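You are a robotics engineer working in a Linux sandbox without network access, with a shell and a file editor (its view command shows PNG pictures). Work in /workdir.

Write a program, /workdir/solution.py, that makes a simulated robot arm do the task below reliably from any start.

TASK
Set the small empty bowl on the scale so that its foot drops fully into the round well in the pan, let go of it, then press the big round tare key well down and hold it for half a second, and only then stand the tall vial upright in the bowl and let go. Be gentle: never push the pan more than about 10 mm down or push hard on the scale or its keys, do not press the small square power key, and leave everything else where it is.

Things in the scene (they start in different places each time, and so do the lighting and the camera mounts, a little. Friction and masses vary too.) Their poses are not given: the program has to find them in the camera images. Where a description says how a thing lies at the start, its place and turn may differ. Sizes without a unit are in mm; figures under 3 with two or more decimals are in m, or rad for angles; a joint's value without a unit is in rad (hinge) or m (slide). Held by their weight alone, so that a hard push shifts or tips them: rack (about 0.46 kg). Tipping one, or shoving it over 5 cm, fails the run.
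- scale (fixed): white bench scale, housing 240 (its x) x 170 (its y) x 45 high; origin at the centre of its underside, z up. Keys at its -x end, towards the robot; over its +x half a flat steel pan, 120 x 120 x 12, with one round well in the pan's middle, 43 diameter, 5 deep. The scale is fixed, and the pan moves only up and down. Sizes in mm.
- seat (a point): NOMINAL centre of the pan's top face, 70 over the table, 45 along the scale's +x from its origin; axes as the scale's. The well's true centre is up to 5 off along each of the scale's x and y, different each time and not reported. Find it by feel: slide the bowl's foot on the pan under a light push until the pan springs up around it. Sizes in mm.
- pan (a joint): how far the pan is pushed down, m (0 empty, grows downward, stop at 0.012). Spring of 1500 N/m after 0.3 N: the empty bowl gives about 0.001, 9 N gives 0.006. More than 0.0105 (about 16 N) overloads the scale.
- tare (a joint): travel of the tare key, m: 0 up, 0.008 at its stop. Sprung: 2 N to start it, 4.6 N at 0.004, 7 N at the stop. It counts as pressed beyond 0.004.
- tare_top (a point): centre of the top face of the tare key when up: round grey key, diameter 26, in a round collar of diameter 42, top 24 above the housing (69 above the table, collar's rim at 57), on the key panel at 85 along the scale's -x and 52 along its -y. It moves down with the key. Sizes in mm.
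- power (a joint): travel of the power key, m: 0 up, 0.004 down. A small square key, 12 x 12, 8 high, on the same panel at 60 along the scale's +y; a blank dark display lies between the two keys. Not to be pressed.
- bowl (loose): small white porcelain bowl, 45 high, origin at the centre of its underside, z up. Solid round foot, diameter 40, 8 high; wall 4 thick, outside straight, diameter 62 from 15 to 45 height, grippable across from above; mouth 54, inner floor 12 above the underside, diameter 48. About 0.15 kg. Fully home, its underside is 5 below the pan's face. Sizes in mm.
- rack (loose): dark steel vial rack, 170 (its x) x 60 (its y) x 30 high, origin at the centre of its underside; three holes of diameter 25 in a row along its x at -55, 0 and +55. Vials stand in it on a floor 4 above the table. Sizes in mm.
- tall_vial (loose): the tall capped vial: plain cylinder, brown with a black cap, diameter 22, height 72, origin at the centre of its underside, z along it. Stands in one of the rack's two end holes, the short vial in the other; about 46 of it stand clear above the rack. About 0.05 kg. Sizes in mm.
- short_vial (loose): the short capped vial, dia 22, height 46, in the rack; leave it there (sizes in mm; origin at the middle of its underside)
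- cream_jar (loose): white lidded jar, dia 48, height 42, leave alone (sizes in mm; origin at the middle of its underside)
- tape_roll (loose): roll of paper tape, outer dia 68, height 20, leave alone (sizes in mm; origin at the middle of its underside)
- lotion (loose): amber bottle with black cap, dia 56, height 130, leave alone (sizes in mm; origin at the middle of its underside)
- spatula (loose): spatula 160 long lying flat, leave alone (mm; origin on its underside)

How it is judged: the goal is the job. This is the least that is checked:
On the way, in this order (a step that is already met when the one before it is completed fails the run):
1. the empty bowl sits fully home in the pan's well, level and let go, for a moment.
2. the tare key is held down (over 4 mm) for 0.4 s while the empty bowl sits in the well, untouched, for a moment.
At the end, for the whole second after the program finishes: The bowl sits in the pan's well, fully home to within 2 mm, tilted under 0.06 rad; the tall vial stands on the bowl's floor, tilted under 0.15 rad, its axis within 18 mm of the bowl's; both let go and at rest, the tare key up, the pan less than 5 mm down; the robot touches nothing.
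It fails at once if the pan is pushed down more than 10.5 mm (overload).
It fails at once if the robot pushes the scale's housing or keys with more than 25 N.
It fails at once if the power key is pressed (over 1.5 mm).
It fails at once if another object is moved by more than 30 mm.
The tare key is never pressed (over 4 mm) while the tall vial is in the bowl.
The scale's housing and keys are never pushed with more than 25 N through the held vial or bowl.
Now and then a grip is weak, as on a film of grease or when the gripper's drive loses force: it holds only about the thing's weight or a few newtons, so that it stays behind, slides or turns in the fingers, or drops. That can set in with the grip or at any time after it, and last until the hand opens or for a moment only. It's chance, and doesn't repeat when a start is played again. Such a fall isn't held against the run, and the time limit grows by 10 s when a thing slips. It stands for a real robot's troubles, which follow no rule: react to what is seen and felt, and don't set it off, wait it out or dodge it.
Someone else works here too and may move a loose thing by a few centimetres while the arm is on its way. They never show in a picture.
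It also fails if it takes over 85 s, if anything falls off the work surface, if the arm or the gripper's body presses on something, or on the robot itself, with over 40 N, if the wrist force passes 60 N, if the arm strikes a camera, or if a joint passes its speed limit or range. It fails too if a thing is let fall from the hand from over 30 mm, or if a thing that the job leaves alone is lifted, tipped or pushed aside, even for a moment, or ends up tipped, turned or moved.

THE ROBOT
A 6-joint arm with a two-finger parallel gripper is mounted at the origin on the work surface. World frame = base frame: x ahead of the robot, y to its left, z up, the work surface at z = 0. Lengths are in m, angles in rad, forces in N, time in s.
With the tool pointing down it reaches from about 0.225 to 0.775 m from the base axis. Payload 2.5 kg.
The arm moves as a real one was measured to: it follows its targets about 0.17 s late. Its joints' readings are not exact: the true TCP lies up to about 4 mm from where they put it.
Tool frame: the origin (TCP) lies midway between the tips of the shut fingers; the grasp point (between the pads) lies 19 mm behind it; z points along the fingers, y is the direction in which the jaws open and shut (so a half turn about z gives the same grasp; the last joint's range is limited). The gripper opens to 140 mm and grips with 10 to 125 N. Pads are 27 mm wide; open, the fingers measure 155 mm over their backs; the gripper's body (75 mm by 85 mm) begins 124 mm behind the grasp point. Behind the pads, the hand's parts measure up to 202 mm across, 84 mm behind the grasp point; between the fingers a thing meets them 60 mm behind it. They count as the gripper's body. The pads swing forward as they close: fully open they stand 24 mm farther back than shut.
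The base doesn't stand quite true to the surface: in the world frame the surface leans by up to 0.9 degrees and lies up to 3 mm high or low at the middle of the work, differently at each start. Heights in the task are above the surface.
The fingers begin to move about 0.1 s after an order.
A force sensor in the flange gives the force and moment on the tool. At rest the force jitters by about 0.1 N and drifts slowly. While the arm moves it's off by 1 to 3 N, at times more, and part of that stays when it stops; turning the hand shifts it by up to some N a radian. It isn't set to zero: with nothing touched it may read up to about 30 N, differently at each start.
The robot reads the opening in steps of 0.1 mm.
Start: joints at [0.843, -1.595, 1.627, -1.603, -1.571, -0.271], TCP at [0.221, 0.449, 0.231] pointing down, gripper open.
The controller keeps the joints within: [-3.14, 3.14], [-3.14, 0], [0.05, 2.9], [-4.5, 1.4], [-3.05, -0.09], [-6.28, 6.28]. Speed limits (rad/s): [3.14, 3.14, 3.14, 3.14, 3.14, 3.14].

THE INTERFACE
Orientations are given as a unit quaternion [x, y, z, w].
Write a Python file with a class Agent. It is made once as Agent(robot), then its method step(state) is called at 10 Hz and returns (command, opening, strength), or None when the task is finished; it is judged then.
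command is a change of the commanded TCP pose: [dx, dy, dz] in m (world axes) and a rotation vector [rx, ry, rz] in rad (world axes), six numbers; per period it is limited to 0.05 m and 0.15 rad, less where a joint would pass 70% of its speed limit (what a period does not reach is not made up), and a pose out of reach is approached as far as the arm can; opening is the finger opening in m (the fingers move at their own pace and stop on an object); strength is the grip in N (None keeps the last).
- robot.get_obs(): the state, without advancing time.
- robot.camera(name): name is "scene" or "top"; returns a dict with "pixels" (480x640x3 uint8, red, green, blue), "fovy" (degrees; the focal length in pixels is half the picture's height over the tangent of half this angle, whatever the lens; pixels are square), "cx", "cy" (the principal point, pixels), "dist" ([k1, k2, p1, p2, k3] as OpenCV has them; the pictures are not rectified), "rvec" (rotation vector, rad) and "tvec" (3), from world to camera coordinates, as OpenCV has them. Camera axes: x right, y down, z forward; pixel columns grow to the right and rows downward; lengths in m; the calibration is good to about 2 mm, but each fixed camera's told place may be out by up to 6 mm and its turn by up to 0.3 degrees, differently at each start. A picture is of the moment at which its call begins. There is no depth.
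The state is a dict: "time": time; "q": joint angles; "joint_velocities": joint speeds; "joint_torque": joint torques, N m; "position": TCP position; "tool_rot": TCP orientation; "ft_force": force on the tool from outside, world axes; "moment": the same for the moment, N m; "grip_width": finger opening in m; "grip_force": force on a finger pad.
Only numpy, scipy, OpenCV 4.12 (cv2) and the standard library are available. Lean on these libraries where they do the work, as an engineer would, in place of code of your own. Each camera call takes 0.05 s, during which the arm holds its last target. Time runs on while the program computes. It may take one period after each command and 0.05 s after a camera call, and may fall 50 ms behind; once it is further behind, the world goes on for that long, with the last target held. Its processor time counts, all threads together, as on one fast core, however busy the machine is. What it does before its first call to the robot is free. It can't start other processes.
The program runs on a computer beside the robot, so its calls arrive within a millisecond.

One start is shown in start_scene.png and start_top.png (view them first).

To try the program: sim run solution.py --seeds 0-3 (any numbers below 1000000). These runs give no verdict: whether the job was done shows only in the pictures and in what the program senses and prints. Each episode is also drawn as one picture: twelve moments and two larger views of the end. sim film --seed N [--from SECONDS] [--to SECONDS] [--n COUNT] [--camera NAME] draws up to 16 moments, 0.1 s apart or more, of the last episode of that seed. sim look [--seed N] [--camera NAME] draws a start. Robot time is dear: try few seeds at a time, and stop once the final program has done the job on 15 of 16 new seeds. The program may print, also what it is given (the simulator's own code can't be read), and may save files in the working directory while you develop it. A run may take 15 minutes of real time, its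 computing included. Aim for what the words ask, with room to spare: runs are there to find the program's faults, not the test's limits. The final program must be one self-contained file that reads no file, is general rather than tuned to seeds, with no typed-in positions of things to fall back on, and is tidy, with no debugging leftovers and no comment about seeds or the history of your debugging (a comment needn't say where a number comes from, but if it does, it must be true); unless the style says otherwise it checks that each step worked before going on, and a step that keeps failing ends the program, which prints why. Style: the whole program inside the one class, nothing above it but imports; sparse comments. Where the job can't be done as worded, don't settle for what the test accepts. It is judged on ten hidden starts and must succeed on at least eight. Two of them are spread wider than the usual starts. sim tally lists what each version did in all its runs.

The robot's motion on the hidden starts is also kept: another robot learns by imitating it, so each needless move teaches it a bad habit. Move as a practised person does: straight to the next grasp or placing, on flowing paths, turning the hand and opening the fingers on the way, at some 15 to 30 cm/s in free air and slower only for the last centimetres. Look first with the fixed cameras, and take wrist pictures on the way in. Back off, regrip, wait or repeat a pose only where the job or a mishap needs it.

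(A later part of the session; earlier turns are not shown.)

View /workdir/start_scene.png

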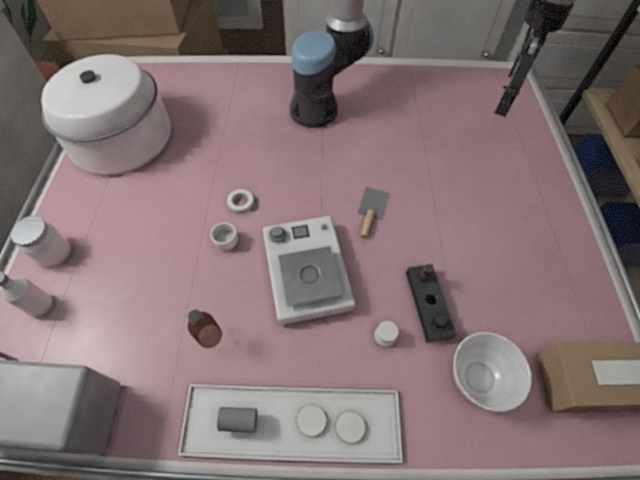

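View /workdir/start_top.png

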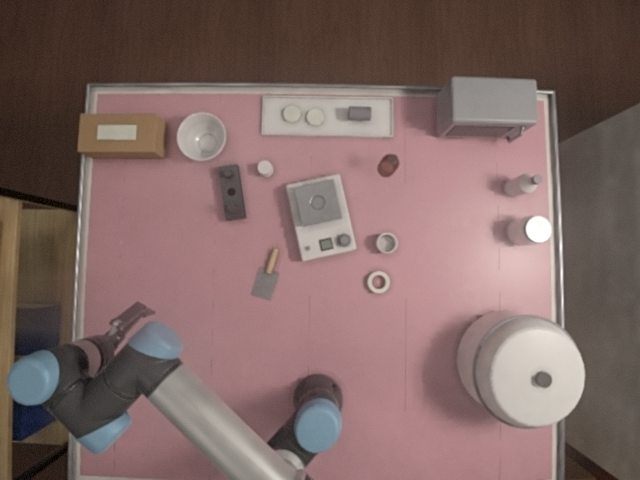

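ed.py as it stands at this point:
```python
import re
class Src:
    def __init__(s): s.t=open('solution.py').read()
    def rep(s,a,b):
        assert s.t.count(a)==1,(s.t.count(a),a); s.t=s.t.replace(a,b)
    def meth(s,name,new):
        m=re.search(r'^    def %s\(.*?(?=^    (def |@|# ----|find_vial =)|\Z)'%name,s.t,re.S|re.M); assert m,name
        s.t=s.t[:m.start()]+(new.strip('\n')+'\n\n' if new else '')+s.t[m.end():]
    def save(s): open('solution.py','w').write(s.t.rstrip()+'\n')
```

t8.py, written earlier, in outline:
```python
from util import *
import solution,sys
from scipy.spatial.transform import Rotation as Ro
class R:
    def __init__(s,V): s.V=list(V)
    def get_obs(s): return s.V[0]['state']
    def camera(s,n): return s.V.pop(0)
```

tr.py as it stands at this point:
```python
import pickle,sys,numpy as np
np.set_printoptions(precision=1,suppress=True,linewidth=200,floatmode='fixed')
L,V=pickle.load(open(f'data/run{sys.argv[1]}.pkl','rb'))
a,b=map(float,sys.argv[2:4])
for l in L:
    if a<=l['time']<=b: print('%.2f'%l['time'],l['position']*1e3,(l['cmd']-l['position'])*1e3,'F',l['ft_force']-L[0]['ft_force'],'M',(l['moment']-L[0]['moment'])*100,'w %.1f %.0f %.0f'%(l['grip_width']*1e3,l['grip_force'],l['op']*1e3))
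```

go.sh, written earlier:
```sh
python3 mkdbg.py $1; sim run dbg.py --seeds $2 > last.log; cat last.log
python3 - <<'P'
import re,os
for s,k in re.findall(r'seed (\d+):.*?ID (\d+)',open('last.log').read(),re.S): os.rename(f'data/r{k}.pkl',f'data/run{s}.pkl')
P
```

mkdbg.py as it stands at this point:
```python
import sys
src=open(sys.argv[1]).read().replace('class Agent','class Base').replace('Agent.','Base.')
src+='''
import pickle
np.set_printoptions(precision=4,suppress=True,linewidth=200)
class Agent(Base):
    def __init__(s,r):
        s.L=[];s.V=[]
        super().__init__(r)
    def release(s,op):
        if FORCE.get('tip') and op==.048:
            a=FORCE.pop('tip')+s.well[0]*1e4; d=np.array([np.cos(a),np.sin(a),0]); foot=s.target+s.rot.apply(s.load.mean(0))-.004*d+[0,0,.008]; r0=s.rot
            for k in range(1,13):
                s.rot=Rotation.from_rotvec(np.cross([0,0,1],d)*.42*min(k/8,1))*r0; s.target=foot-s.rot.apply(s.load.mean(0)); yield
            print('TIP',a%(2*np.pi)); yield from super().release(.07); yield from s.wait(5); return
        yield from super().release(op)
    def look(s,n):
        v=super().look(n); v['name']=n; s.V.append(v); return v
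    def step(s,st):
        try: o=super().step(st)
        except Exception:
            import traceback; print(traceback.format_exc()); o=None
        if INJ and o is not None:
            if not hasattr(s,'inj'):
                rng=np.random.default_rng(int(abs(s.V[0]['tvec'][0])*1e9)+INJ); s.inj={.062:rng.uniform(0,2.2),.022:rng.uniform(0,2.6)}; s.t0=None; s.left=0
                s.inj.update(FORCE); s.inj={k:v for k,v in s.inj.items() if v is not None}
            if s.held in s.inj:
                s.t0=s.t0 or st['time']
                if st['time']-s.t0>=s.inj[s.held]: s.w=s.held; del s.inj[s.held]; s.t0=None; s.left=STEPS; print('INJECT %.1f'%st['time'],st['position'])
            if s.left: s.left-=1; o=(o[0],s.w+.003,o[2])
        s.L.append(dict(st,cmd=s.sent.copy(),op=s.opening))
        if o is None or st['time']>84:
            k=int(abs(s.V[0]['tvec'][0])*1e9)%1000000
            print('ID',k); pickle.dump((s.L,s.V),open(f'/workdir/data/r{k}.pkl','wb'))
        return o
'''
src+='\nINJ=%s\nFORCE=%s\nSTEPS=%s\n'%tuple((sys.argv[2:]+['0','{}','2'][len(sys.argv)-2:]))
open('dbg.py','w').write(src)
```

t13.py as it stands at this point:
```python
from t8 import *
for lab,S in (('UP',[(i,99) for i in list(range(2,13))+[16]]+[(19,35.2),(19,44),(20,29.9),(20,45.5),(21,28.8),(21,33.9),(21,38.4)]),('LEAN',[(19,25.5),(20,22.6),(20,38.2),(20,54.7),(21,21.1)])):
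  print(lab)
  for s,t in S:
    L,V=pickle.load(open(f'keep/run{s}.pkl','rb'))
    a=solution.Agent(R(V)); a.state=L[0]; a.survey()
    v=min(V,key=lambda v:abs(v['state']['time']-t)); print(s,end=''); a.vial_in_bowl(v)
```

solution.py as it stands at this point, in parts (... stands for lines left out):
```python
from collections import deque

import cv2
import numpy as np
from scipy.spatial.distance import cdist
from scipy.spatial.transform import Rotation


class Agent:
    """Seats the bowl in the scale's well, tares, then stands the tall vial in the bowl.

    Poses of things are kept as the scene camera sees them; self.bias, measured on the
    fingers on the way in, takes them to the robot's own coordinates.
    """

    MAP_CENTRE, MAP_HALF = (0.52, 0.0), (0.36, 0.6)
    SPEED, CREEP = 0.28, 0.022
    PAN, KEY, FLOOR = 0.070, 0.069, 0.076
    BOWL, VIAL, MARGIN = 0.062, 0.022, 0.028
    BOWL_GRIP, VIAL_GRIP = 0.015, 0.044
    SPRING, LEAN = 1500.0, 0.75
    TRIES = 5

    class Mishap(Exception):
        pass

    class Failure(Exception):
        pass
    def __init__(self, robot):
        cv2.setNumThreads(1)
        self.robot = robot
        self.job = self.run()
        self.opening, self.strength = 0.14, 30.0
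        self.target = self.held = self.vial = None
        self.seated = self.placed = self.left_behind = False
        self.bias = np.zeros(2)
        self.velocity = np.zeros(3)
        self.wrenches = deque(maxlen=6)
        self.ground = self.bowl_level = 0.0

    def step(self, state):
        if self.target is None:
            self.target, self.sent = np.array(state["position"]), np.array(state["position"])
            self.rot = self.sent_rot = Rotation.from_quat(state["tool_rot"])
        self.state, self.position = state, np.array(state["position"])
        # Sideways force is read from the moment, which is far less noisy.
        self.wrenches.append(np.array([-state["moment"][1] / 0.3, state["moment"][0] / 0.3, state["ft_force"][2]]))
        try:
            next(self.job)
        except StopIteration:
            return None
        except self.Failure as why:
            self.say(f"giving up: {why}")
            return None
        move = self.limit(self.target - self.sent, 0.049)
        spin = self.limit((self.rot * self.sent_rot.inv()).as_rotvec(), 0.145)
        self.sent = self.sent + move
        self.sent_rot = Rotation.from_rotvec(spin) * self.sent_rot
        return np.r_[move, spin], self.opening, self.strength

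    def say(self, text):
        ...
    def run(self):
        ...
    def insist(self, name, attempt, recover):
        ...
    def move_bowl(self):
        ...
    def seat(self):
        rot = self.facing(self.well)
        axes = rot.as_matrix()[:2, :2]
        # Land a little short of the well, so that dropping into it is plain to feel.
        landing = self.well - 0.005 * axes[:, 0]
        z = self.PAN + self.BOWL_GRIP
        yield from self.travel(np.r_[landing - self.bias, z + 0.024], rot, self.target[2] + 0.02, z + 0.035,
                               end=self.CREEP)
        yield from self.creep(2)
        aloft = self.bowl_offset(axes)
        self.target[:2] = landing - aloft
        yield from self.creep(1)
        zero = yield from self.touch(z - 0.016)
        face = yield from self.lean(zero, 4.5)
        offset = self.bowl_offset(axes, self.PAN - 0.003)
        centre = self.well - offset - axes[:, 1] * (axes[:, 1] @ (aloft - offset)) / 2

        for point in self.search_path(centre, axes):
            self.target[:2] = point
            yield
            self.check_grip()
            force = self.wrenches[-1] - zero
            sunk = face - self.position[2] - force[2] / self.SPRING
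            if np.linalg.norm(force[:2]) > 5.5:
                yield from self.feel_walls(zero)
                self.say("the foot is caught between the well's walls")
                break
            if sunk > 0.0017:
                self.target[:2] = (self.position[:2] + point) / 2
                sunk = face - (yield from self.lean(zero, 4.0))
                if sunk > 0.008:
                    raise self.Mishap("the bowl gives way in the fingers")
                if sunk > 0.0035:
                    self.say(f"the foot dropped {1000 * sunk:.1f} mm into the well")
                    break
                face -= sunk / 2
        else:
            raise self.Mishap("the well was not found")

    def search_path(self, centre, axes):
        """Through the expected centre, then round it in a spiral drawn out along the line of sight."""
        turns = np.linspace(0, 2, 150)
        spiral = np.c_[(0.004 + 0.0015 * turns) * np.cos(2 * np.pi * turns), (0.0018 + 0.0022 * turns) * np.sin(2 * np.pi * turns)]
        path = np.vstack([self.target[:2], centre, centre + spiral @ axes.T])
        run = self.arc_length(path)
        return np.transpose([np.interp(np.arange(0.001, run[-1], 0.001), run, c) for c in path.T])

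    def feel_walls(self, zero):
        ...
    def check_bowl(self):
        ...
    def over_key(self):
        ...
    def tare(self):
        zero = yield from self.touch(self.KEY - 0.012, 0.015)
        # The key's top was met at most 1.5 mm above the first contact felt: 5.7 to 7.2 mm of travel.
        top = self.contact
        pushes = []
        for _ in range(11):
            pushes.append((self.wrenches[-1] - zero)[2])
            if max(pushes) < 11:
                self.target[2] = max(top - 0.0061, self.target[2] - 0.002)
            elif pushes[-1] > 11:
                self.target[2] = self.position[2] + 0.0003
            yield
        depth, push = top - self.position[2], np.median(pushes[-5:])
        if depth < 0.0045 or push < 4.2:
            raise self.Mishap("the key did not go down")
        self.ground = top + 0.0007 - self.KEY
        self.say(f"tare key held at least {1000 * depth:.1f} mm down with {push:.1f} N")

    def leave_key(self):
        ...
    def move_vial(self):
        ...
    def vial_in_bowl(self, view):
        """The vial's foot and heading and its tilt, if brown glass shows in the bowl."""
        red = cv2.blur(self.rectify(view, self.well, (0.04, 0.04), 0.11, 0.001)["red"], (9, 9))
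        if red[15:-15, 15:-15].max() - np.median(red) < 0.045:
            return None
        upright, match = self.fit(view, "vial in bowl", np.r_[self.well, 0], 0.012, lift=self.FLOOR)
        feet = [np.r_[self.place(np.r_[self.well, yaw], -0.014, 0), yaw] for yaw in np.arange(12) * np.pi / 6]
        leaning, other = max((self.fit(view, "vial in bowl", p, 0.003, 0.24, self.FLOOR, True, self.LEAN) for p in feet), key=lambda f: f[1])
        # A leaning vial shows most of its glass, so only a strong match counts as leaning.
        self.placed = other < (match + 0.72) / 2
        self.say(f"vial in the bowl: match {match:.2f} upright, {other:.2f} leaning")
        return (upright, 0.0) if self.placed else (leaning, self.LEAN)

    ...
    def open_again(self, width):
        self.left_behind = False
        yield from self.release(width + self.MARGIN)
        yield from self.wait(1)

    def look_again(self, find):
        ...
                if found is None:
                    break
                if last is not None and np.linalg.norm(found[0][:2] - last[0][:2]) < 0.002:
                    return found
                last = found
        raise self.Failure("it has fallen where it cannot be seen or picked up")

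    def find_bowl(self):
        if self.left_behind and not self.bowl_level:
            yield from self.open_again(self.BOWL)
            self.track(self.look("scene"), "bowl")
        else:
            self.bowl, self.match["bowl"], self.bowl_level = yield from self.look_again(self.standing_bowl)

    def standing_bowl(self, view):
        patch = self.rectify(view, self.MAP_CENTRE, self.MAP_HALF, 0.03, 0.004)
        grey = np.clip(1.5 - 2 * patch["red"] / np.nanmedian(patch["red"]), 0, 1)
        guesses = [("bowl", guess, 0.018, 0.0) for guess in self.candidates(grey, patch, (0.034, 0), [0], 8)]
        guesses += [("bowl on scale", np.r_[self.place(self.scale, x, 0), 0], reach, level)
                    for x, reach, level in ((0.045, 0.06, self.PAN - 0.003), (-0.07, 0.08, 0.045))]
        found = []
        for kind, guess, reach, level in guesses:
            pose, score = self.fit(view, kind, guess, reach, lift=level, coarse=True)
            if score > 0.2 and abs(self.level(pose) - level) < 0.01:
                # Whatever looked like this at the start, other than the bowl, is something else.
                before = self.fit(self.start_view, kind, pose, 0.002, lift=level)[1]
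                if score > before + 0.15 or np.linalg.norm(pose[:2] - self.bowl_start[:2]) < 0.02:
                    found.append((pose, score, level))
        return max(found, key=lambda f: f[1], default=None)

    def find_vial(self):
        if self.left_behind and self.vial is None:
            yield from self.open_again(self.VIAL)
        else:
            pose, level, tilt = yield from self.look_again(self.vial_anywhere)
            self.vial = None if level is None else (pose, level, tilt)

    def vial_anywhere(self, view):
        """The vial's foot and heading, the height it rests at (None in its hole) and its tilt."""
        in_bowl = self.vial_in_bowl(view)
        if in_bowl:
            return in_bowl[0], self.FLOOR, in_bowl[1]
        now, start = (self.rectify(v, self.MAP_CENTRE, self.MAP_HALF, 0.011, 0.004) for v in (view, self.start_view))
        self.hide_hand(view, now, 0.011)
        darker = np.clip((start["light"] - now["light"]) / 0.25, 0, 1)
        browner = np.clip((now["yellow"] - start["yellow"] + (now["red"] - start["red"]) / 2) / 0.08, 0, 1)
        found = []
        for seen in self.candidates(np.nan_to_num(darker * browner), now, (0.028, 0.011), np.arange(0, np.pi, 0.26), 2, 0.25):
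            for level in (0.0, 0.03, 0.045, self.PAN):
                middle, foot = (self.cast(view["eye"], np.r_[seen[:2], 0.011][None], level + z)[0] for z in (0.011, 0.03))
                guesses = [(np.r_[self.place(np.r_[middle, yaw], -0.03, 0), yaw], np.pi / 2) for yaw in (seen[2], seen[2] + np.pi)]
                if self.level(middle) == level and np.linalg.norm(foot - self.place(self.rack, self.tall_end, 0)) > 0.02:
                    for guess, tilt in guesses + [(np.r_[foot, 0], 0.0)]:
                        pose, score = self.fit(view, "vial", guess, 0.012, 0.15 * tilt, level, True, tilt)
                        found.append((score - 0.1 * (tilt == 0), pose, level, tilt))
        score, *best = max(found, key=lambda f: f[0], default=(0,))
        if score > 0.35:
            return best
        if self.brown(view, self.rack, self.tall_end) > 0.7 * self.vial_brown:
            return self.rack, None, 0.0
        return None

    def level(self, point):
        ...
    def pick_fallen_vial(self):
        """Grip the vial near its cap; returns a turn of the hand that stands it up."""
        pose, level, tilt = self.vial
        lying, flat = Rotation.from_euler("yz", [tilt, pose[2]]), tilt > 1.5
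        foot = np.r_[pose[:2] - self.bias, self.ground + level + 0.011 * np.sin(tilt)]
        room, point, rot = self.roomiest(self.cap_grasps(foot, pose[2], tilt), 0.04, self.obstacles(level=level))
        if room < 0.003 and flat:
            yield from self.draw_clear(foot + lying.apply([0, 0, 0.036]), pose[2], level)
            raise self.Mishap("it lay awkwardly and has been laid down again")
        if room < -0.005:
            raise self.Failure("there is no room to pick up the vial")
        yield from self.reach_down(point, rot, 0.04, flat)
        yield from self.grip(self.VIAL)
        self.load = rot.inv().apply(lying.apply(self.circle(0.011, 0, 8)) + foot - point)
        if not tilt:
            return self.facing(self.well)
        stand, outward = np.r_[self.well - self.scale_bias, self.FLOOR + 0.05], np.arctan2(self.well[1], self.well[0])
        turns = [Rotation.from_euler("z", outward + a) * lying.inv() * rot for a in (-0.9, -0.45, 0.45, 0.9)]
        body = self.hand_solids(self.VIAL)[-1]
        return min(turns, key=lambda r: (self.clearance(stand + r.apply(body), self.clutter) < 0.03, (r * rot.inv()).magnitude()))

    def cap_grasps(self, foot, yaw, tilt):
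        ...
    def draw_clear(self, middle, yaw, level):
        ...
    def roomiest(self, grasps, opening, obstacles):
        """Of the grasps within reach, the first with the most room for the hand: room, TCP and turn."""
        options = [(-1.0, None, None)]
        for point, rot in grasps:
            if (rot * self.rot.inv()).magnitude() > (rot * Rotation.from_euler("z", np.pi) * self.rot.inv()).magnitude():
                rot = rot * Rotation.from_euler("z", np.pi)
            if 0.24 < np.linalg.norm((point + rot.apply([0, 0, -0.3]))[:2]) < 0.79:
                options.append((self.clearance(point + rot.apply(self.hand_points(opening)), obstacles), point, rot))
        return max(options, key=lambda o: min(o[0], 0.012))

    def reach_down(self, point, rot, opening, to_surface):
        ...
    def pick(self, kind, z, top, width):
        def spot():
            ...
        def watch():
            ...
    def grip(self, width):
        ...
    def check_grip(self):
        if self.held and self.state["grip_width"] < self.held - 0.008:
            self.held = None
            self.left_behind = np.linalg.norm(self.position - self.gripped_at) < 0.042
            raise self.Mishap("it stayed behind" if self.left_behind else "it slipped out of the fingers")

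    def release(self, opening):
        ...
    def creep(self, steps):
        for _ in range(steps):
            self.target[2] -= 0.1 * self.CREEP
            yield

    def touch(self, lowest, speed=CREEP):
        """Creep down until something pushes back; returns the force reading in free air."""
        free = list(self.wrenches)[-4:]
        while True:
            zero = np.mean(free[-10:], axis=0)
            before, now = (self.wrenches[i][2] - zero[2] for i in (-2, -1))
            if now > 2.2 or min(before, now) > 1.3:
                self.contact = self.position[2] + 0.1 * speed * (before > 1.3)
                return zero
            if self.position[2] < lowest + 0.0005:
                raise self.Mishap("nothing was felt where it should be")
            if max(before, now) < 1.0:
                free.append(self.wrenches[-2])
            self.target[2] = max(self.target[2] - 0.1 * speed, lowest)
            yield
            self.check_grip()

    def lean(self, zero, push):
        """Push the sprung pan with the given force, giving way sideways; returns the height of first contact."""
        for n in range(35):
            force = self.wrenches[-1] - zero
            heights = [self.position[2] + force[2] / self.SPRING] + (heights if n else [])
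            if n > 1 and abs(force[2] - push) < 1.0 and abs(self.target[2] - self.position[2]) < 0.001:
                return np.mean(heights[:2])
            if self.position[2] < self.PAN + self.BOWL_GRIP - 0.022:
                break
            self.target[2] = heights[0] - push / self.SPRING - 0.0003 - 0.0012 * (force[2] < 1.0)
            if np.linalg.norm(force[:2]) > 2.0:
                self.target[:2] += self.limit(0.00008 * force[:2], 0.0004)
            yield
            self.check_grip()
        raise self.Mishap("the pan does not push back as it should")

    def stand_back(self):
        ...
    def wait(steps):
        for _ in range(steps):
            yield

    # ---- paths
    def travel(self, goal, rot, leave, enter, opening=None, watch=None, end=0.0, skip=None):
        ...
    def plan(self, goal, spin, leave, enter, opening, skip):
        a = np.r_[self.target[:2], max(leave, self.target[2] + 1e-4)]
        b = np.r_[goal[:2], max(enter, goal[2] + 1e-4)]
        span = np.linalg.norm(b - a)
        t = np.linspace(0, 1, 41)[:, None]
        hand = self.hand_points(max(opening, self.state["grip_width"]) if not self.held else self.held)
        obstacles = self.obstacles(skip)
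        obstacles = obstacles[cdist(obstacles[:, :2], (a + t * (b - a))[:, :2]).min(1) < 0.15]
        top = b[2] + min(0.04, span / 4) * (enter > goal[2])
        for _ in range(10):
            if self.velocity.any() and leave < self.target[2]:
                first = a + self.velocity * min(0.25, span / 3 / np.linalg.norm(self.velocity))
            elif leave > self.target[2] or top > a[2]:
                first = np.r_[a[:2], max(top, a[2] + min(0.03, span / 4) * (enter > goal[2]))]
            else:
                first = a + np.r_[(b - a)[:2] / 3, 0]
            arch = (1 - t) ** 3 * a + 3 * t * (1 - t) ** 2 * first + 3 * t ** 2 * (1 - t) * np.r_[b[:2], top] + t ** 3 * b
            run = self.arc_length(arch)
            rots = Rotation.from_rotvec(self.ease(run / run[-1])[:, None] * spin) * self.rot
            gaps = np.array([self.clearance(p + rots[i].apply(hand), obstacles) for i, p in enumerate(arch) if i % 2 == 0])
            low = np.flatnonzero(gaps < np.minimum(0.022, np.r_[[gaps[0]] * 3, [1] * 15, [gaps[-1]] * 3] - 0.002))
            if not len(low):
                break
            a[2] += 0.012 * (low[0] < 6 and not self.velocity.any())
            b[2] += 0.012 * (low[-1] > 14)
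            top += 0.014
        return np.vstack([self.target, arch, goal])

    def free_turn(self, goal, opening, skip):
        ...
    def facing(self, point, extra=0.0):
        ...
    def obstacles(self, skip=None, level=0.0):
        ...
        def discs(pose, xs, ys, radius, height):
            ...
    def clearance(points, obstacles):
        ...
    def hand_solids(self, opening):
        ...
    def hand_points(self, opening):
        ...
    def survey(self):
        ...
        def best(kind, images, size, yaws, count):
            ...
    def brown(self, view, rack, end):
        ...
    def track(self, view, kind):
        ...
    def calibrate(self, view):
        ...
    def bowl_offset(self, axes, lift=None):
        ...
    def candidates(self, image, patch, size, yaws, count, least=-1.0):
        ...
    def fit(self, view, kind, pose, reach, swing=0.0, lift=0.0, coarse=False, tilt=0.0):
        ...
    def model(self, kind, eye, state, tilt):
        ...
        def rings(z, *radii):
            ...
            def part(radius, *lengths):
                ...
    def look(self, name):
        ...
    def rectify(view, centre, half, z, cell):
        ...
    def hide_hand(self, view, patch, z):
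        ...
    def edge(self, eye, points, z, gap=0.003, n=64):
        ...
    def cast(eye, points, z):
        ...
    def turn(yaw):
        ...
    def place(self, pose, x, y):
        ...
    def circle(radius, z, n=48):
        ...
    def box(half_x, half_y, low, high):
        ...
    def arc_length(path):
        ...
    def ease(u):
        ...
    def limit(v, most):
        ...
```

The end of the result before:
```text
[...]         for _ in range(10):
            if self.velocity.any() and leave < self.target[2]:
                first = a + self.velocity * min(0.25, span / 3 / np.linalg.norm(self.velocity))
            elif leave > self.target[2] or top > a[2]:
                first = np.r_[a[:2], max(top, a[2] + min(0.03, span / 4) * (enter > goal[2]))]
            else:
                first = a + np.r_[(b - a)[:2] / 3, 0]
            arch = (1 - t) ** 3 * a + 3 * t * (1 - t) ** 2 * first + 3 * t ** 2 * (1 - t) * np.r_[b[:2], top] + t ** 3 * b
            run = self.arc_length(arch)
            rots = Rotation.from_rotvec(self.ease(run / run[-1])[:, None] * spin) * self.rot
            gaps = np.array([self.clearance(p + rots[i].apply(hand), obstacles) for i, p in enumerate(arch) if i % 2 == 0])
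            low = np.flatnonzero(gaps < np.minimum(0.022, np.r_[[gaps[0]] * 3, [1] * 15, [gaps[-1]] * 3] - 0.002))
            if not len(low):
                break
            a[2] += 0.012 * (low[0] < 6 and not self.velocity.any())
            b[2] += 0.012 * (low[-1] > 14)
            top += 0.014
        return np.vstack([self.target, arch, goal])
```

```bash
cd /workdir; python3 - <<'E'
from ed import Src
s=Src()
s.rep('''        face = yield from self.lean(zero, 4.5)
''','''        face = yield from self.lean(zero, 4.5)
        if face < z - 0.012:
            raise self.Mishap("the bowl gives way in the fingers")
''')
s.rep('''        for _ in range(steps):
            self.target[2] -= 0.1 * self.CREEP
''','''        for _ in range(steps):
            if self.wrenches[-1][2] > self.wrenches[-3][2] + 3:
                return
            self.target[2] -= 0.1 * self.CREEP
''')
s.rep('''        free = list(self.wrenches)[-4:]
''','''        free = [w for w in self.wrenches if w[2] < self.wrenches[0][2] + 2.5]
''')
s.rep("deque(maxlen=6)","deque(maxlen=4)")
s.rep('''        for n in range(35):
            force = self.wrenches[-1] - zero
            heights = [self.position[2] + force[2] / self.SPRING] + (heights if n else [])
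            if n > 1 and abs(force[2] - push) < 1.0 and abs(self.target[2] - self.position[2]) < 0.001:
                return np.mean(heights[:2])''','''        heights = []
        while len(heights) < 35:
            force = self.wrenches[-1] - zero
            heights.append(self.position[2] + force[2] / self.SPRING)
            if len(heights) > 2 and abs(force[2] - push) < 1.0 and abs(self.target[2] - self.position[2]) < 0.001:
                return np.mean(heights[-2:])''')
s.rep("heights[0] - push","heights[-1] - push")
s.rep("# The key's top was met at most 1.5 mm above the first contact felt: 5.7 to 7.2 mm of travel.","# The key's top lies up to one 1.5 mm step above the first contact felt, so this stays short of its stop.")
s.rep('''        spiral = np.c_[(0.004 + 0.0015 * turns) * np.cos(2 * np.pi * turns), (0.0018 + 0.0022 * turns) * np.sin(2 * np.pi * turns)]
''','''        angle = 2 * np.pi * turns
        spiral = np.c_[(0.004 + 0.0015 * turns) * np.cos(angle), (0.0018 + 0.0022 * turns) * np.sin(angle)]
''')
s.rep('''        leaning, other = max((self.fit(view, "vial in bowl", p, 0.003, 0.24, self.FLOOR, True, self.LEAN) for p in feet), key=lambda f: f[1])
''','''        fits = [self.fit(view, "vial in bowl", p, 0.003, 0.24, self.FLOOR, True, self.LEAN) for p in feet]
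        leaning, other = max(fits, key=lambda f: f[1])
''')
s.rep('''        found = []
        for seen in self.candidates(np.nan_to_num(darker * browner), now, (0.028, 0.011), np.arange(0, np.pi, 0.26), 2, 0.25):
            for level in (0.0, 0.03, 0.045, self.PAN):
                middle, foot = (self.cast(view["eye"], np.r_[seen[:2], 0.011][None], level + z)[0] for z in (0.011, 0.03))
                guesses = [(np.r_[self.place(np.r_[middle, yaw], -0.03, 0), yaw], np.pi / 2) for yaw in (seen[2], seen[2] + np.pi)]
                if self.level(middle) == level and np.linalg.norm(foot - self.place(self.rack, self.tall_end, 0)) > 0.02:
''','''        glass, hole, found = np.nan_to_num(darker * browner), self.place(self.rack, self.tall_end, 0), []
        for x, y, yaw in self.candidates(glass, now, (0.028, 0.011), np.arange(0, np.pi, 0.26), 2, 0.25):
            for level in (0.0, 0.03, 0.045, self.PAN):
                middle, foot = (self.cast(view["eye"], np.array([[x, y, 0.011]]), level + z)[0] for z in (0.011, 0.03))
                guesses = [(np.r_[self.place(np.r_[middle, a], -0.03, 0), a], np.pi / 2) for a in (yaw, yaw + np.pi)]
                if self.level(middle) == level and np.linalg.norm(foot - hole) > 0.02:
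''')
s.rep('''        return min(turns, key=lambda r: (self.clearance(stand + r.apply(body), self.clutter) < 0.03, (r * rot.inv()).magnitude()))
''','''        clear = [r for r in turns if self.clearance(stand + r.apply(body), self.clutter) > 0.03]
        return min(clear or turns, key=lambda r: (r * rot.inv()).magnitude())
''')
s.rep('''            if (rot * self.rot.inv()).magnitude() > (rot * Rotation.from_euler("z", np.pi) * self.rot.inv()).magnitude():
                rot = rot * Rotation.from_euler("z", np.pi)
''','''            rot = min(rot, rot * Rotation.from_euler("z", np.pi), key=lambda r: (r * self.rot.inv()).magnitude())
''')
s.rep('''            arch = (1 - t) ** 3 * a + 3 * t * (1 - t) ** 2 * first + 3 * t ** 2 * (1 - t) * np.r_[b[:2], top] + t ** 3 * b
''','''            arch = BPoly(np.array([a, first, np.r_[b[:2], top], b])[:, None], [0, 1])(t[:, 0])
''')
s.rep("from scipy.spatial.distance","from scipy.interpolate import BPoly\nfrom scipy.spatial.distance")
s.rep('''            gaps = np.array([self.clearance(p + rots[i].apply(hand), obstacles) for i, p in enumerate(arch) if i % 2 == 0])
''','''            gaps = np.array([self.clearance(arch[i] + rots[i].apply(hand), obstacles) for i in range(0, len(arch), 2)])
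''')
s.rep('''    PAN, KEY, FLOOR = 0.070, 0.069, 0.076
    BOWL, VIAL, MARGIN = 0.062, 0.022, 0.028
    BOWL_GRIP, VIAL_GRIP = 0.015, 0.044
    SPRING, LEAN = 1500.0, 0.75
''','''    PAN, KEY, FLOOR = 0.070, 0.069, 0.076  # heights of the pan's face, the tare key and the seated bowl's floor
    BOWL, VIAL, MARGIN = 0.062, 0.022, 0.028  # diameters, and how much wider the fingers open
    BOWL_GRIP, VIAL_GRIP = 0.015, 0.044  # TCP above the held thing's underside
    SPRING = 1500.0
    LEAN = 0.75  # tilt of a vial that has toppled against the bowl's rim
''')
s.rep("self.opening, self.strength = 0.14, 30.0","self.opening = 0.14")
s.rep("self.opening, self.strength\n","self.opening, self.STRENGTH\n")
s.rep("SPEED, CREEP = 0.28, 0.022","SPEED, CREEP, STRENGTH = 0.28, 0.022, 30.0")
s.save()
m=open('mkdbg.py').read()
m=m.replace("    def look(s,n):","""    def check_bowl(s):
        if FORCE.pop('redo',0): raise s.Mishap('FORCED')
        super().check_bowl()
    def look(s,n):""")
open('mkdbg.py','w').write(m)
E
awk 'length>125{print FILENAME": "FNR": "length}' solution.py; sed -n '/# ---- finding things/,$p' solution.py | head -150
cat > t15.py <<'E'
from t8 import *
for s in list(range(2,13))+[16,19,20,21]:
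    L,V=pickle.load(open(f'keep/run{s}.pkl','rb'))
    a=solution.Agent(R(V)); a.state=L[0]; a.survey()
    p,sc=a.fit(V[-1],'rack',a.rack,.009,.08); print(s,(p-a.rack)*1e3,end='; ')
E
python3 t15.py;  sh go.sh solution.py 27 2 "{.062:0.0,.022:0.0,'redo':1}" 5 | grep -v -e ID; sh go.sh solution.py 28 2 "{.062:1.9,.022:2.1}" 3 | grep -v -e ID
```

```text
solution.py: 357: 128
solution.py: 366: 128
solution.py: 616: 130
solution.py: 706: 129
    # ---- finding things

    def survey(self):
        views = [self.look("top"), self.look("scene")]
        self.start_view, self.eye = views[1], views[1]["eye"]
        maps = [self.rectify(v, self.MAP_CENTRE, self.MAP_HALF, 0.035, 0.004) for v in views]
        red = [m["red"] / np.median(m["red"]) for m in maps]
        dark = [np.clip((np.median(m["light"]) - m["light"]) / 0.4, 0, 1) for m in maps]
        greys = [np.clip(1.5 - 2 * r, 0, 1) for r in red]
        top, grey = maps[0], greys[0]

        def best(kind, images, size, yaws, count):
            swing = 0.12 * (len(yaws) > 1)
            fits = [[self.fit(v, kind, guess, 0.018, swing) for v in views]
                    for image in images for guess in self.candidates(image, top, size, yaws, count)]
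            (above, one), (aslant, two) = max(fits, key=lambda f: f[0][1] + f[1][1])
            if one + two < 0.55:
                raise self.Failure(f"the {kind} is not to be seen")
            self.match[kind] = two
            return above, aslant

        self.match = {}
        scale = best("scale", [grey], (0.12, 0.085), np.arange(-1.4, 1.41, 0.2), 1)
        rack = best("rack", [(g + d) / 2 for g, d in zip(greys, dark)], (0.085, 0.03), np.arange(-1.5, 1.6, 0.2), 2)
        bowl = best("bowl", greys, (0.032, 0), [0], 6)
        well = [self.fit(v, "well", np.r_[self.place(p, 0.045, 0), 0], 0.009)[0][:2] for v, p in zip(views, scale)]
        self.scale, self.rack, self.bowl, self.well = scale[1], rack[1], bowl[1], well[1]
        self.bias = self.scale_bias = (well[1] - well[0]) / 2
        self.tall_end = max((-0.055, 0.055), key=lambda end: sum(self.brown(v, p, end) for v, p in zip(views, rack)))
        self.bowl_start, self.vial_brown = self.bowl, self.brown(views[1], self.rack, self.tall_end)

        cells = top["corner"] + top["cell"] * np.indices(grey.shape).transpose(1, 2, 0)
        taken = (grey > 0.6) | (red[0] > 1.35) | (top["yellow"] > np.median(top["yellow"]) + 0.1)
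        for pose, size in ((scale[0], (0.135, 0.1)), (rack[0], (0.105, 0.05)), (bowl[0], (0.044, 0.044))):
            taken &= (np.abs((cells - pose[:2]) @ self.turn(pose[2])) > size).any(-1)
        taken = cv2.morphologyEx(taken.astype(np.uint8), cv2.MORPH_OPEN, np.ones((2, 2)))
        _, labels, stats, _ = cv2.connectedComponentsWithStats(taken)
        bulky = (stats[:, cv2.CC_STAT_AREA] * top["cell"] ** 2 > 0.012)[labels] & (taken > 0)
        height = np.where(bulky, 0.09, 0.043)
        rows = np.dstack([cells + self.bias, np.full(grey.shape, 0.005), height])[::2, ::2][taken[::2, ::2] > 0]
        amber = sum(d * np.clip((r - 0.9) * 3, 0, 1) * (m["yellow"] < 0.2) for d, r, m in zip(dark, red, maps)) * ~bulky
        lotion = self.candidates(amber, top, (0.028, 0), [0], 1)[0]
        lotion = self.fit(views[1], "lotion", lotion, 0.024)[0][:2] - self.bias
        self.clutter = np.vstack([rows[np.linalg.norm(rows[:, :2] - lotion, axis=1) > 0.06], [*lotion, 0.03, 0.13]])

    def brown(self, view, rack, end):
        """How much brown glass shows just above one of the rack's end holes."""
        spot = self.cast(view["eye"], np.r_[self.place(rack, end, 0), 0.038][None], 0.03)[0]
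        return self.rectify(view, spot, (0.006, 0.006), 0.03, 0.001)["red"].mean()

    def track(self, view, kind):
        """Follow a thing that someone may have moved."""
        old = getattr(self, kind)
        swing, end, sure = (0.08, self.tall_end, 0.85) if kind == "rack" else (0.0, 0.0, 0.7)
        pose, score = self.fit(view, kind, old, 0.006, swing)
        if score < 0.75 * self.match[kind]:
            pose, score = self.fit(view, kind, old, 0.06, 4 * swing, coarse=True)
        moved = np.linalg.norm(self.place(pose, end, 0) - self.place(old, end, 0))
        if score > sure * self.match[kind] and moved > 0.004:
            self.say(f"the {kind} has moved by {1000 * moved:.0f} mm")
            setattr(self, kind, pose)

    def calibrate(self, view):
        state = view["state"]
        if abs(state["grip_width"] - self.opening) < 0.003:
            tcp = np.array(state["position"])
            pose, score = self.fit(view, "pads", np.r_[tcp[:2] + self.bias, 0], 0.012, lift=tcp[2])
            if score > 0.4:
                self.biases.append(pose[:2] - tcp[:2])
                if len(self.biases) > 1:
                    self.bias = np.median(self.biases[-5:], axis=0)

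    def bowl_offset(self, axes, lift=None):
        """Where the held bowl is seen, less the TCP; across the jaws the fingers show it as well."""
        view = self.look("scene")
        tcp = np.array(view["state"]["position"])
        pads, score = self.fit(view, "pads", np.r_[tcp[:2] + self.bias, 0], 0.009, lift=tcp[2])
        if score > 0.35:
            self.bias = self.scale_bias = pads[:2] - tcp[:2]
        bowl, score = self.fit(view, "bowl on scale", np.r_[tcp[:2] + self.bias, 0], 0.009, lift=lift or tcp[2] - self.BOWL_GRIP)
        along, across = (bowl[:2] - tcp[:2] - self.bias) @ axes
        return self.bias + axes @ [along, across / 2] * (score > 0.15)

    def candidates(self, image, patch, size, yaws, count, least=-1.0):
        """Poses at which a filled rectangle or disc with a clear margin fits the image best."""
        cell = patch["cell"]
        n = int(np.hypot(*size) / cell) + 5
        grid = np.mgrid[-n:n + 1, -n:n + 1].transpose(1, 2, 0) * cell
        best, angle = np.full(image.shape, -9, np.float32), np.zeros(image.shape)
        for yaw in yaws:
            depth = (np.abs(grid @ self.turn(yaw)) - size).max(-1) if size[1] else np.linalg.norm(grid, axis=-1) - size[0]
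            inside, margin = depth < 0, (depth > 0.003) & (depth < 0.014)
            score = cv2.filter2D(np.float32(image), -1, np.float32(inside / inside.sum() - margin / margin.sum()))
            angle[score > best] = yaw
            best = np.maximum(best, score)
        found = []
        while len(found) < count and best.max() > least:
            i, j = np.unravel_index(best.argmax(), best.shape)
            found.append(np.r_[patch["corner"] + cell * np.array([i, j]), angle[i, j]])
            cv2.circle(best, (int(j), int(i)), int(0.04 / cell), -9, -1)
        return found

    def fit(self, view, kind, pose, reach, swing=0.0, lift=0.0, coarse=False, tilt=0.0):
        """The pose near the given one at which a thing's edges match the picture best, and the match."""
        pose = np.array(pose, float)
        eye = np.r_[self.turn(-pose[2]) @ (view["eye"][:2] - pose[:2]), view["eye"][2] - lift]
        z, cues = self.model(kind, eye, view["state"], tilt)
        half = max(np.linalg.norm(c[1], axis=1).max() for c in cues) + reach + 0.015
        patch = self.rectify(view, pose[:2], (half, half), z + lift, 0.0015 if half > 0.08 else 0.001)
        if kind != "pads":
            self.hide_hand(view, patch, z + lift)
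        step = np.array([0.005, 0.005, 0.08] if coarse else [0.003, 0.003, 0.04])
        counts = np.ceil(np.array([reach, reach, swing]) / step)
        for level in range(5):
            grid = np.meshgrid(*(np.arange(-n, n + 1) * s for n, s in zip(counts, step)), indexing="ij")
            poses = pose + np.stack(grid, -1).reshape(-1, 3)
            at = np.float32((poses[:, :2] - patch["corner"]) / patch["cell"])
            turn = np.float32(np.c_[np.cos(poses[:, 2]), np.sin(poses[:, 2])] / patch["cell"])
            total, seen, count = 0, 0, 0
            for channel, high, low, contrast in cues:
                every = 3 if coarse and level == 0 else 1
                x, y = np.float32(np.vstack([high[::every], low[::every]])).T
                values = cv2.remap(patch[channel], at[:, 1:] + turn @ [y, x], at[:, :1] + turn @ [x, -y], cv2.INTER_LINEAR)
                votes = np.tanh(np.subtract(*np.hsplit(values, 2)) / contrast)
                total = total + np.nansum(votes, axis=1) / votes.shape[1]
                seen = seen + np.isfinite(votes).mean(1)
            score = total / np.maximum(seen, 0.6 * len(cues))
            pose = poses[np.argmax(score)]
            step, counts = step / 2, np.minimum(counts, 2 - (swing > 0 and level > 0))
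        return pose, float(score.max())

    def model(self, kind, eye, state, tilt):
        """A thing's reference height and its cues: (channel, higher points, lower points, contrast)."""
        def rings(z, *radii):
            return (self.circle(r, z)[:, :2] for r in radii)

        if kind == "scale":
            z = 0.045
            inner, outer = self.edge(eye, self.box(0.12, 0.085, 0, z), z, 0.004, 96)
            key_in, key_out = self.edge(eye, self.circle(0.021, 0.052) + [-0.085, -0.052, 0], z, n=24)
            return z, [("red", outer, inner, 0.2), ("light", key_out, key_in, 0.3)]
        if kind == "well":
            ring, inner, outer = rings(self.PAN, 0.0207, 0.0167, 0.0247)
            return self.PAN, [("light", inner, ring, 0.1), ("light", outer, ring, 0.1)]
        if kind == "rack":
            z = 0.03
            inner, outer = self.edge(eye, self.box(0.085, 0.03, 0, z), z, n=96)
            hole_in, hole_out = self.edge(eye, self.circle(0.0125, z), z, n=32)
            return z, [("red", outer, inner, 0.3), ("light", outer, inner, 0.6), ("light", hole_out, hole_in, 0.4)]
        if kind == "lotion":
2 [ 0.6  0.0 30.0]; 3 [ 0.2 -0.8  0.0]; 4 [ 0.0 -0.2 -5.0]; 5 [-0.2  0.4 -7.5]; 6 [0.2 0.0 0.0]; 7 [0.0 0.2 7.5]; 8 [ 0.0 -0.2  2.5]; 9 [ 0.6  0.0 10.0]; 10 [-0.4 -0.4 -7.5]; 11 [0.2 0.0 0.0]; 12 [ 0.2  0.0 -2.5]; 16 [0.0 0.2 7.5]; 19 [-0.4  0.6 -2.5]; 20 [0.2 0.6 0.0]; 21 [-0.2  0.4  0.0]; seed 27: ran (37.03 s, 0.33 s of it while the program computed)
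  peaks (forces smoothed over 0.04 s; joint_speed as a share of its limit): {'wrist_N': 6.61, 'joint_speed': 0.41}; upsets: ['bowl was moved 32 mm at 1.1 s']
  printed:
      1.2 s  the bowl has moved by 32 mm
      3.2 s  gripped at 60.3 mm
    INJECT 3.2 [0.5031 0.4481 0.0154]
      3.9 s  seating the bowl: it slipped out of the fingers
      7.3 s  gripped at 60.4 mm
     12.1 s  the foot dropped 5.0 mm into the well
     13.8 s  seating the bowl: FORCED
     17.5 s  gripped at 60.1 mm
     20.6 s  the foot dropped 4.7 mm into the well
     22.3 s  bowl let go 0.7 mm from the well's centre, match 0.52
     24.3 s  tare key held at least 5.8 mm down with 6.3 N
     26.9 s  gripped at 20.1 mm
    INJECT 26.9 [ 0.3847 -0.2725  0.0503]
     27.6 s  placing the vial: it slipped out of the fingers
     30.7 s  gripped at 20.1 mm
     35.6 s  vial in the bowl: match 0.77 upright, 0.61 leaning
     35.6 s  done
seed 27 drawn, picture: /workdir/pics/film_60_27.png
1 run
seed 28: ran (27.09 s, 0.29 s of it while the program computed)
  peaks (forces smoothed over 0.04 s; joint_speed as a share of its limit): {'wrist_N': 6.79, 'joint_speed': 0.51}
  printed:
      3.3 s  gripped at 61.6 mm
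    INJECT 5.3 [0.6737 0.0998 0.1051]
      8.6 s  the foot is caught between the well's walls
     10.3 s  bowl let go 1.5 mm from the well's centre, match 0.54
     12.2 s  tare key held at least 5.7 mm down with 6.6 N
     15.2 s  gripped at 20.1 mm
    INJECT 17.4 [0.6437 0.042  0.1985]
     17.9 s  placing the vial: it slipped out of the fingers
     19.1 s  vial in the bowl: match 0.55 upright, 0.70 leaning
     19.4 s  vial in the bowl: match 0.55 upright, 0.70 leaning
     21.5 s  gripped at 19.1 mm
     25.7 s  vial in the bowl: match 0.49 upright, 0.46 leaning
     25.7 s  done
seed 28 drawn, picture: /workdir/pics/film_61_28.png
1 run
```

```bash
cd /workdir; cat > t16.py <<'E'
from t8 import *
import time
cv2.setNumThreads(1)
rng=np.random.default_rng(0)
for s in range(2,22):
    L,V=pickle.load(open(f'keep/run{s}.pkl','rb'))
    a=solution.Agent(R(V)); a.state=L[0]; a.survey(); true=a.rack.copy(); a.say=lambda t:None
    t0=[l['time'] for l in L if l['op']==.05]
    if not t0: continue
    F=[v for v in V if t0[0]-.5<v['state']['time']<t0[0]+3.2 and v['name']=='scene' and v['state']['position'][2]>.085 and v['state']['grip_force']<1]
    o='';false=0;tm=0
    for v in F:
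        ang=rng.uniform(0,6.28); a.rack=true+[.03*np.cos(ang),.03*np.sin(ang),rng.uniform(-.15,.15)]; g=a.rack.copy(); t=time.time(); a.track(v,'rack'); tm=max(tm,time.time()-t)
        e=np.linalg.norm(a.place(a.rack,a.tall_end,0)-a.place(true,a.tall_end,0))
        o+='+' if e<.004 else '.' if (a.rack==g).all() else 'X%.0f'%(e*1e3)
        a.rack=true.copy(); a.track(v,'rack'); false+=not (a.rack==true).all()
    print(s,o,'false',false,'%.3f'%tm)
E
OMP_NUM_THREADS=1 python3 t16.py
```

```text
2 +++++++++ false 0 0.016
3 +++++++++ false 0 0.016
4 +++++++++ false 0 0.016
5 +++++.+++ false 0 0.016
6 +++++++++ false 0 0.016
7 +++++++++ false 0 0.015
8 ++++++X75++ false 0 0.015
9 +++++++++ false 0 0.017
10 +++++++++ false 0 0.015
11 +++++++++ false 0 0.017
12 +++X103+++++ false 0 0.015
13 +++++++++ false 0 0.017
14 ++++++++++. false 0 0.016
15 +++++++++ false 0 0.016
16 ++++++++ false 0 0.016
17 ...++++++ false 0 0.015
18 +++++++++ false 0 0.016
19 +++++++++ false 0 0.015
20 +++++++++ false 0 0.014
21 +++++++++ false 0 0.014
```

```bash
cd /workdir; python3 - <<'E'
from ed import Src
s=Src()
s.meth('track','''
    def track(self, view, kind):
        """Follow a thing that someone may have moved; returns whether it was seen."""
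        old, last = self.poses[kind], self.sighting
        swing, end, sure = (0.08, self.tall_end, 0.8) if kind == "rack" else (0.0, 0.0, 0.7)
        pose, score = self.fit(view, kind, old, 0.006, swing)
        if score < 0.75 * self.match[kind]:
            pose, score = self.fit(view, kind, old, 0.06, 4 * swing, coarse=True)
        seen = score > sure * self.match[kind]
        self.sighting = self.place(pose, end, 0)
        moved = np.linalg.norm(self.sighting - self.place(old, end, 0))
        # The dark arm can pass for the dark rack in one picture, but not at one place in two.
        if seen and moved > 0.004 and (kind == "bowl" or np.linalg.norm(self.sighting - last) < 0.004):
            self.say(f"the {kind} has moved by {1000 * moved:.0f} mm")
            setattr(self, kind, pose)
        return seen
'''.replace("self.poses[kind]","getattr(self, kind)"))
s.rep("        self.bias = np.zeros(2)\n","        self.bias, self.sighting = np.zeros(2), np.zeros(2)\n")
s.meth('find_bowl','''
    def find_bowl(self):
        if self.raised < 0.06 and not self.bowl_level:
            yield from self.open_again(self.BOWL)
            if self.track(self.look("scene"), "bowl"):
                return
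        self.bowl, self.match["bowl"], self.bowl_level = yield from self.look_again(self.standing_bowl)
''')
s.rep("if self.left_behind and self.vial is None:","if self.raised < 0.042 and self.vial is None:")
s.rep("self.seated = self.placed = self.left_behind = False","self.seated = self.placed = False\n        self.raised = np.inf")
s.t=s.t.replace("        self.left_behind = False\n","        self.raised = np.inf\n")
s.rep('''            self.held = None
            self.left_behind = np.linalg.norm(self.position - self.gripped_at) < 0.042
            raise self.Mishap("it stayed behind" if self.left_behind else "it slipped out of the fingers")''','''            self.held, self.raised = None, np.linalg.norm(self.position - self.gripped_at)
            raise self.Mishap(f"it slipped out of the fingers {1000 * self.raised:.0f} mm from where it was gripped")''')
s.rep("total, seen, count = 0, 0, 0","total, seen = 0, 0")
s.rep('''        bowl, score = self.fit(view, "bowl on scale", np.r_[tcp[:2] + self.bias, 0], 0.009, lift=lift or tcp[2] - self.BOWL_GRIP)
''','''        lift = lift or tcp[2] - self.BOWL_GRIP
        bowl, score = self.fit(view, "bowl on scale", np.r_[tcp[:2] + self.bias, 0], 0.009, lift=lift)
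''')
s.rep('''        cells = top["corner"]''','''        # Everything else that stands on the table, with a generous height.
        cells = top["corner"]''')
s.save()
E
awk 'length>124{print FNR": "$0}' solution.py; sh go.sh solution.py 27 2 "{.062:0.0,.022:0.0}" 2 | grep -v -e ID; python3 tr.py 27 3 6.5 | cut -c1-58,105-
```

```text
358:         room, point, rot = self.roomiest([(middle + d * side, rot) for d in (0, -0.004, 0.004, -0.008, 0.008)], 0.09, obstacles)
367:                            self.roomiest([laid], 0.09, obstacles)[0], self.clearance((middle + shift)[None], obstacles) - 0.011)
616:         outline = ((half, back + 0.07), (half + 0.027, back + 0.066), (half + 0.031, back + 0.079), (0.065, 0.165), (0.008, 0.16))
seed 27: ran (20.02 s, 0.28 s of it while the program computed)
  peaks (forces smoothed over 0.04 s; joint_speed as a share of its limit): {'wrist_N': 6.61, 'joint_speed': 0.41}; upsets: ['bowl was moved 32 mm at 1.1 s']
  printed:
      1.2 s  the bowl has moved by 32 mm
      3.2 s  gripped at 60.3 mm
    INJECT 3.2 [0.5031 0.4481 0.0154]
      8.0 s  the foot dropped 4.4 mm into the well
      9.8 s  bowl let go 0.3 mm from the well's centre, match 0.53
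     11.7 s  tare key held at least 5.8 mm down with 6.7 N
     14.4 s  gripped at 20.1 mm
    INJECT 14.4 [ 0.3844 -0.2726  0.0503]
     18.7 s  vial in the bowl: match 0.77 upright, 0.63 leaning
     18.7 s  done
seed 27 drawn, picture: /workdir/pics/film_62_27.png
1 run
3.08 [502.9 447.9  15.1] [ 0.0  0.0 -0.1] F [-3.3 -0.9 -0.
3.17 [503.1 448.1  15.4] [-0.2 -0.1  6.6] F [-4.3 -1.5  4.
3.27 [502.9 447.9  15.7] [ 0.1 -0.0 20.3] F [-3.5 -0.9 -3.
3.38 [502.7 447.8  19.8] [ 1.5 -3.9 36.6] F [-3.9 -0.1 -1.
3.48 [502.9 447.5  30.2] [  5.9 -17.7  48.7] F [-4.0 -0.1 
3.58 [503.9 444.5  46.4] [ 11.6 -35.5  49.9] F [-3.9  0.5 
3.67 [507.3 435.1  66.3] [ 15.9 -49.7  42.8] F [-4.4  0.1 
3.77 [512.9 418.8  85.1] [ 18.3 -58.3  33.9] F [-4.0 -0.3 
3.88 [519.8 397.7 100.4] [ 19.7 -62.9  26.3] F [-4.0  0.7 
3.98 [527.5 374.2 112.2] [ 20.5 -65.3  20.4] F [-3.9 -1.1 
4.08 [535.5 349.2 121.4] [ 20.9 -66.7  15.7] F [-4.8 -0.6 
4.17 [543.8 323.6 128.5] [ 21.2 -67.5  11.9] F [-3.0 -1.5 
4.28 [552.2 297.6 133.9] [ 21.3 -68.0   8.6] F [-5.3 -0.7 
4.38 [560.7 271.3 137.9] [ 21.5 -68.4   5.6] F [-2.9  0.7 
4.47 [569.3 244.8 140.7] [ 21.2 -67.5   2.8] F [-2.8 -0.4 
4.58 [577.8 218.4 142.4] [ 20.1 -64.1   0.0] F [-3.6  0.1 
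4.67 [586.2 192.5 143.0] [ 18.4 -58.8  -2.5] F [-1.9 -1.8 
4.78 [593.9 168.4 142.5] [ 16.5 -52.5  -4.9] F [-2.3 -1.0 
4.88 [600.8 146.5 141.1] [ 14.4 -45.7  -7.3] F [-2.4  0.1 
4.97 [607.0 127.2 138.7] [ 12.1 -38.2 -10.2] F [-2.1  0.0 
5.08 [612.3 110.6 135.4] [  8.8 -27.8 -14.9] F [-2.3 -1.4 
5.17 [616.5  97.2 130.7] [  4.5 -14.5 -18.2] F [-2.4 -2.1 
5.28 [619.3  88.2 124.2] [  1.8  -5.6 -15.2] F [-2.4 -1.0 
5.38 [620.4  84.4 117.0] [  0.7  -1.7 -10.2] F [-2.4 -1.4 
5.47 [620.7  83.2 111.7] [ 0.3 -0.5 -7.1] F [-2.7 -1.6 -2.
5.58 [620.9  82.8 108.4] [-7.1  2.6 -6.0] F [-2.4 -1.0 -0.
5.72 [620.2  83.0 105.0] [-6.5  2.5 -4.8] F [-2.2 -1.2 -0.
5.83 [616.8  84.2 103.2] [-3.1  1.2 -5.2] F [-2.3 -1.6 -1.
5.92 [614.7  85.1 101.2] [-1.0  0.4 -5.4] F [-2.1 -1.0 -1.
6.03 [614.1  85.3  99.3] [-0.4  0.1 -1.8] F [-1.6 -1.5  0.
6.12 [614.1  85.3  97.6] [-0.4  0.1 -0.2] F [-1.7 -1.5  3.
6.22 [614.1  85.3  97.6] [ 0.6 -0.0 -0.1] F [-1.5 -1.7  3.
6.38 [614.1  85.3  97.8] [ 1.6 -0.2 -0.3] F [-1.9 -1.6  3.
6.47 [614.5  85.3  97.7] [ 2.2 -0.3 -0.3] F [-3.5 -1.4  3.
```

```bash
cd /workdir; python3 - <<'E'
from ed import Src
s=Src()
s.rep('''        room, point, rot = self.roomiest([(middle + d * side, rot) for d in (0, -0.004, 0.004, -0.008, 0.008)], 0.09, obstacles)
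''','''        grasps = [(middle + d * side, rot) for d in (0, -0.004, 0.004, -0.008, 0.008)]
        room, point, rot = self.roomiest(grasps, 0.09, obstacles)
''')
s.rep('''0.09, obstacles)[0], self.clearance((middle''','''0.09, obstacles)[0],
                           self.clearance((middle''')
s.rep('''(half + 0.031, back + 0.079), (0.065''','''(half + 0.031, back + 0.079),
                   (0.065''')
s.save()
E
sh go.sh solution.py 29 2 "{.062:0.0,.022:0.0}" 3 | grep -v -e ID; python3 tr.py 29 3 7 | cut -c1-56
```

```text
seed 29: ran (26.85 s, 0.25 s of it while the program computed)
  peaks (forces smoothed over 0.04 s; joint_speed as a share of its limit): {'wrist_N': 6.55, 'joint_speed': 0.33}
  printed:
      3.2 s  gripped at 59.4 mm
    INJECT 3.2 [0.5855 0.3931 0.0154]
      3.8 s  seating the bowl: it slipped out of the fingers 52 mm from where it was gripped
      5.4 s  gripped at 59.4 mm
     10.3 s  the foot dropped 4.5 mm into the well
     12.0 s  bowl let go 0.9 mm from the well's centre, match 0.60
     13.9 s  tare key held at least 5.7 mm down with 6.2 N
     16.5 s  gripped at 20.4 mm
    INJECT 16.5 [ 0.4915 -0.3369  0.0504]
     17.0 s  placing the vial: it slipped out of the fingers 55 mm from where it was gripped
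     20.3 s  gripped at 20.4 mm
     25.5 s  vial in the bowl: match 0.60 upright, 0.52 leaning
     25.5 s  done
seed 29 drawn, picture: /workdir/pics/film_63_29.png
1 run
3.05 [585.2 392.9  15.4] [ 0.1  0.0 -0.4] F [-2.0 -6.3  
3.15 [585.3 392.9  15.1] [ 0.0  0.0 -0.1] F [-1.5 -6.2  
3.25 [585.5 393.1  15.4] [-0.2 -0.1  6.6] F [-1.7 -5.5  
3.35 [585.3 392.9  15.7] [ 0.0 -0.1 20.3] F [-1.3 -5.9 -
3.45 [585.1 392.8  19.8] [ 1.2 -4.4 36.5] F [-2.3 -6.4 -
3.55 [585.2 392.5  30.1] [  4.5 -18.7  47.4] F [-2.3 -6.
3.65 [586.2 389.3  46.4] [  8.5 -37.3  48.0] F [-1.6 -4.
3.75 [588.7 379.3  65.8] [  3.0 -13.7  28.6] F [-1.7 -3.
3.85 [592.4 365.2  82.9] [-0.7  0.4 11.5] F [ 1.2 -7.8  
3.95 [592.7 363.6  91.0] [-1.0  2.1  3.3] F [-0.7 -6.7  
4.05 [592.1 364.9  93.4] [-1.9  7.2 -0.7] F [-0.4 -6.6 -
4.20 [591.7 366.1  94.1] [ -5.2  21.8 -13.6] F [ 0.4 -6.
4.35 [590.5 371.7  92.3] [ -5.2  21.2 -32.0] F [-0.9 -7.
4.50 [587.7 384.0  82.3] [ -2.4   8.9 -43.2] F [-1.5 -6.
4.65 [586.0 391.0  64.4] [ -0.7   1.9 -41.8] F [-1.9 -5.
4.80 [585.5 392.6  44.1] [ -0.2   0.3 -29.1] F [-1.8 -6.
4.90 [585.5 392.9  31.3] [ -0.1   0.0 -16.3] F [-1.7 -6.
5.00 [585.2 392.8  21.2] [ 0.1  0.1 -6.2] F [-2.0 -6.6 -
5.10 [585.2 392.9  16.9] [ 0.1  0.1 -1.9] F [-2.2 -6.0 -
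5.20 [585.2 392.9  15.5] [ 0.1  0.0 -0.5] F [-1.5 -5.9 -
5.30 [585.3 392.9  15.2] [ 0.0  0.0 -0.2] F [-1.1 -5.6 -
5.40 [585.5 393.0  15.4] [-0.2 -0.1  6.6] F [-1.5 -6.4  
5.50 [585.3 392.9  15.7] [ 0.0 -0.1 20.3] F [-1.1 -6.3 -
5.60 [585.0 392.8  19.6] [ 1.4 -4.4 36.7] F [-1.1 -7.0 -
5.70 [585.1 392.4  29.9] [  4.6 -18.6  47.6] F [-1.7 -5.
5.80 [586.0 389.2  46.2] [  8.6 -37.2  48.2] F [-1.0 -4.
5.90 [588.6 379.3  65.6] [ 11.6 -51.7  41.4] F [-1.4 -3.
6.00 [592.8 362.2  83.7] [ 13.3 -60.2  32.9] F [-1.4 -5.
6.10 [597.9 340.4  98.4] [ 14.2 -64.6  25.7] F [-1.7 -4.
6.20 [603.5 316.1 110.0] [ 14.7 -67.0  20.2] F [-0.6 -5.
6.30 [609.3 290.4 119.0] [ 15.0 -68.3  15.8] F [-0.8 -5.
6.40 [615.3 264.2 126.0] [ 15.2 -69.1  12.4] F [ 0.7 -5.
6.50 [621.4 237.5 131.5] [ 15.3 -69.6   9.5] F [-0.7 -5.
6.60 [627.6 210.6 135.8] [ 15.4 -69.9   7.0] F [-0.2 -3.
6.70 [633.7 183.5 139.0] [ 15.4 -70.1   4.6] F [ 0.8 -3.
6.80 [639.9 156.4 141.3] [ 15.4 -70.1   2.2] F [ 0.5 -4.
6.90 [646.2 129.1 142.6] [ 14.8 -67.4  -0.2] F [ 0.4 -2.
7.00 [652.3 102.2 143.1] [ 13.7 -62.4  -2.4] F [ 0.6 -3.
```

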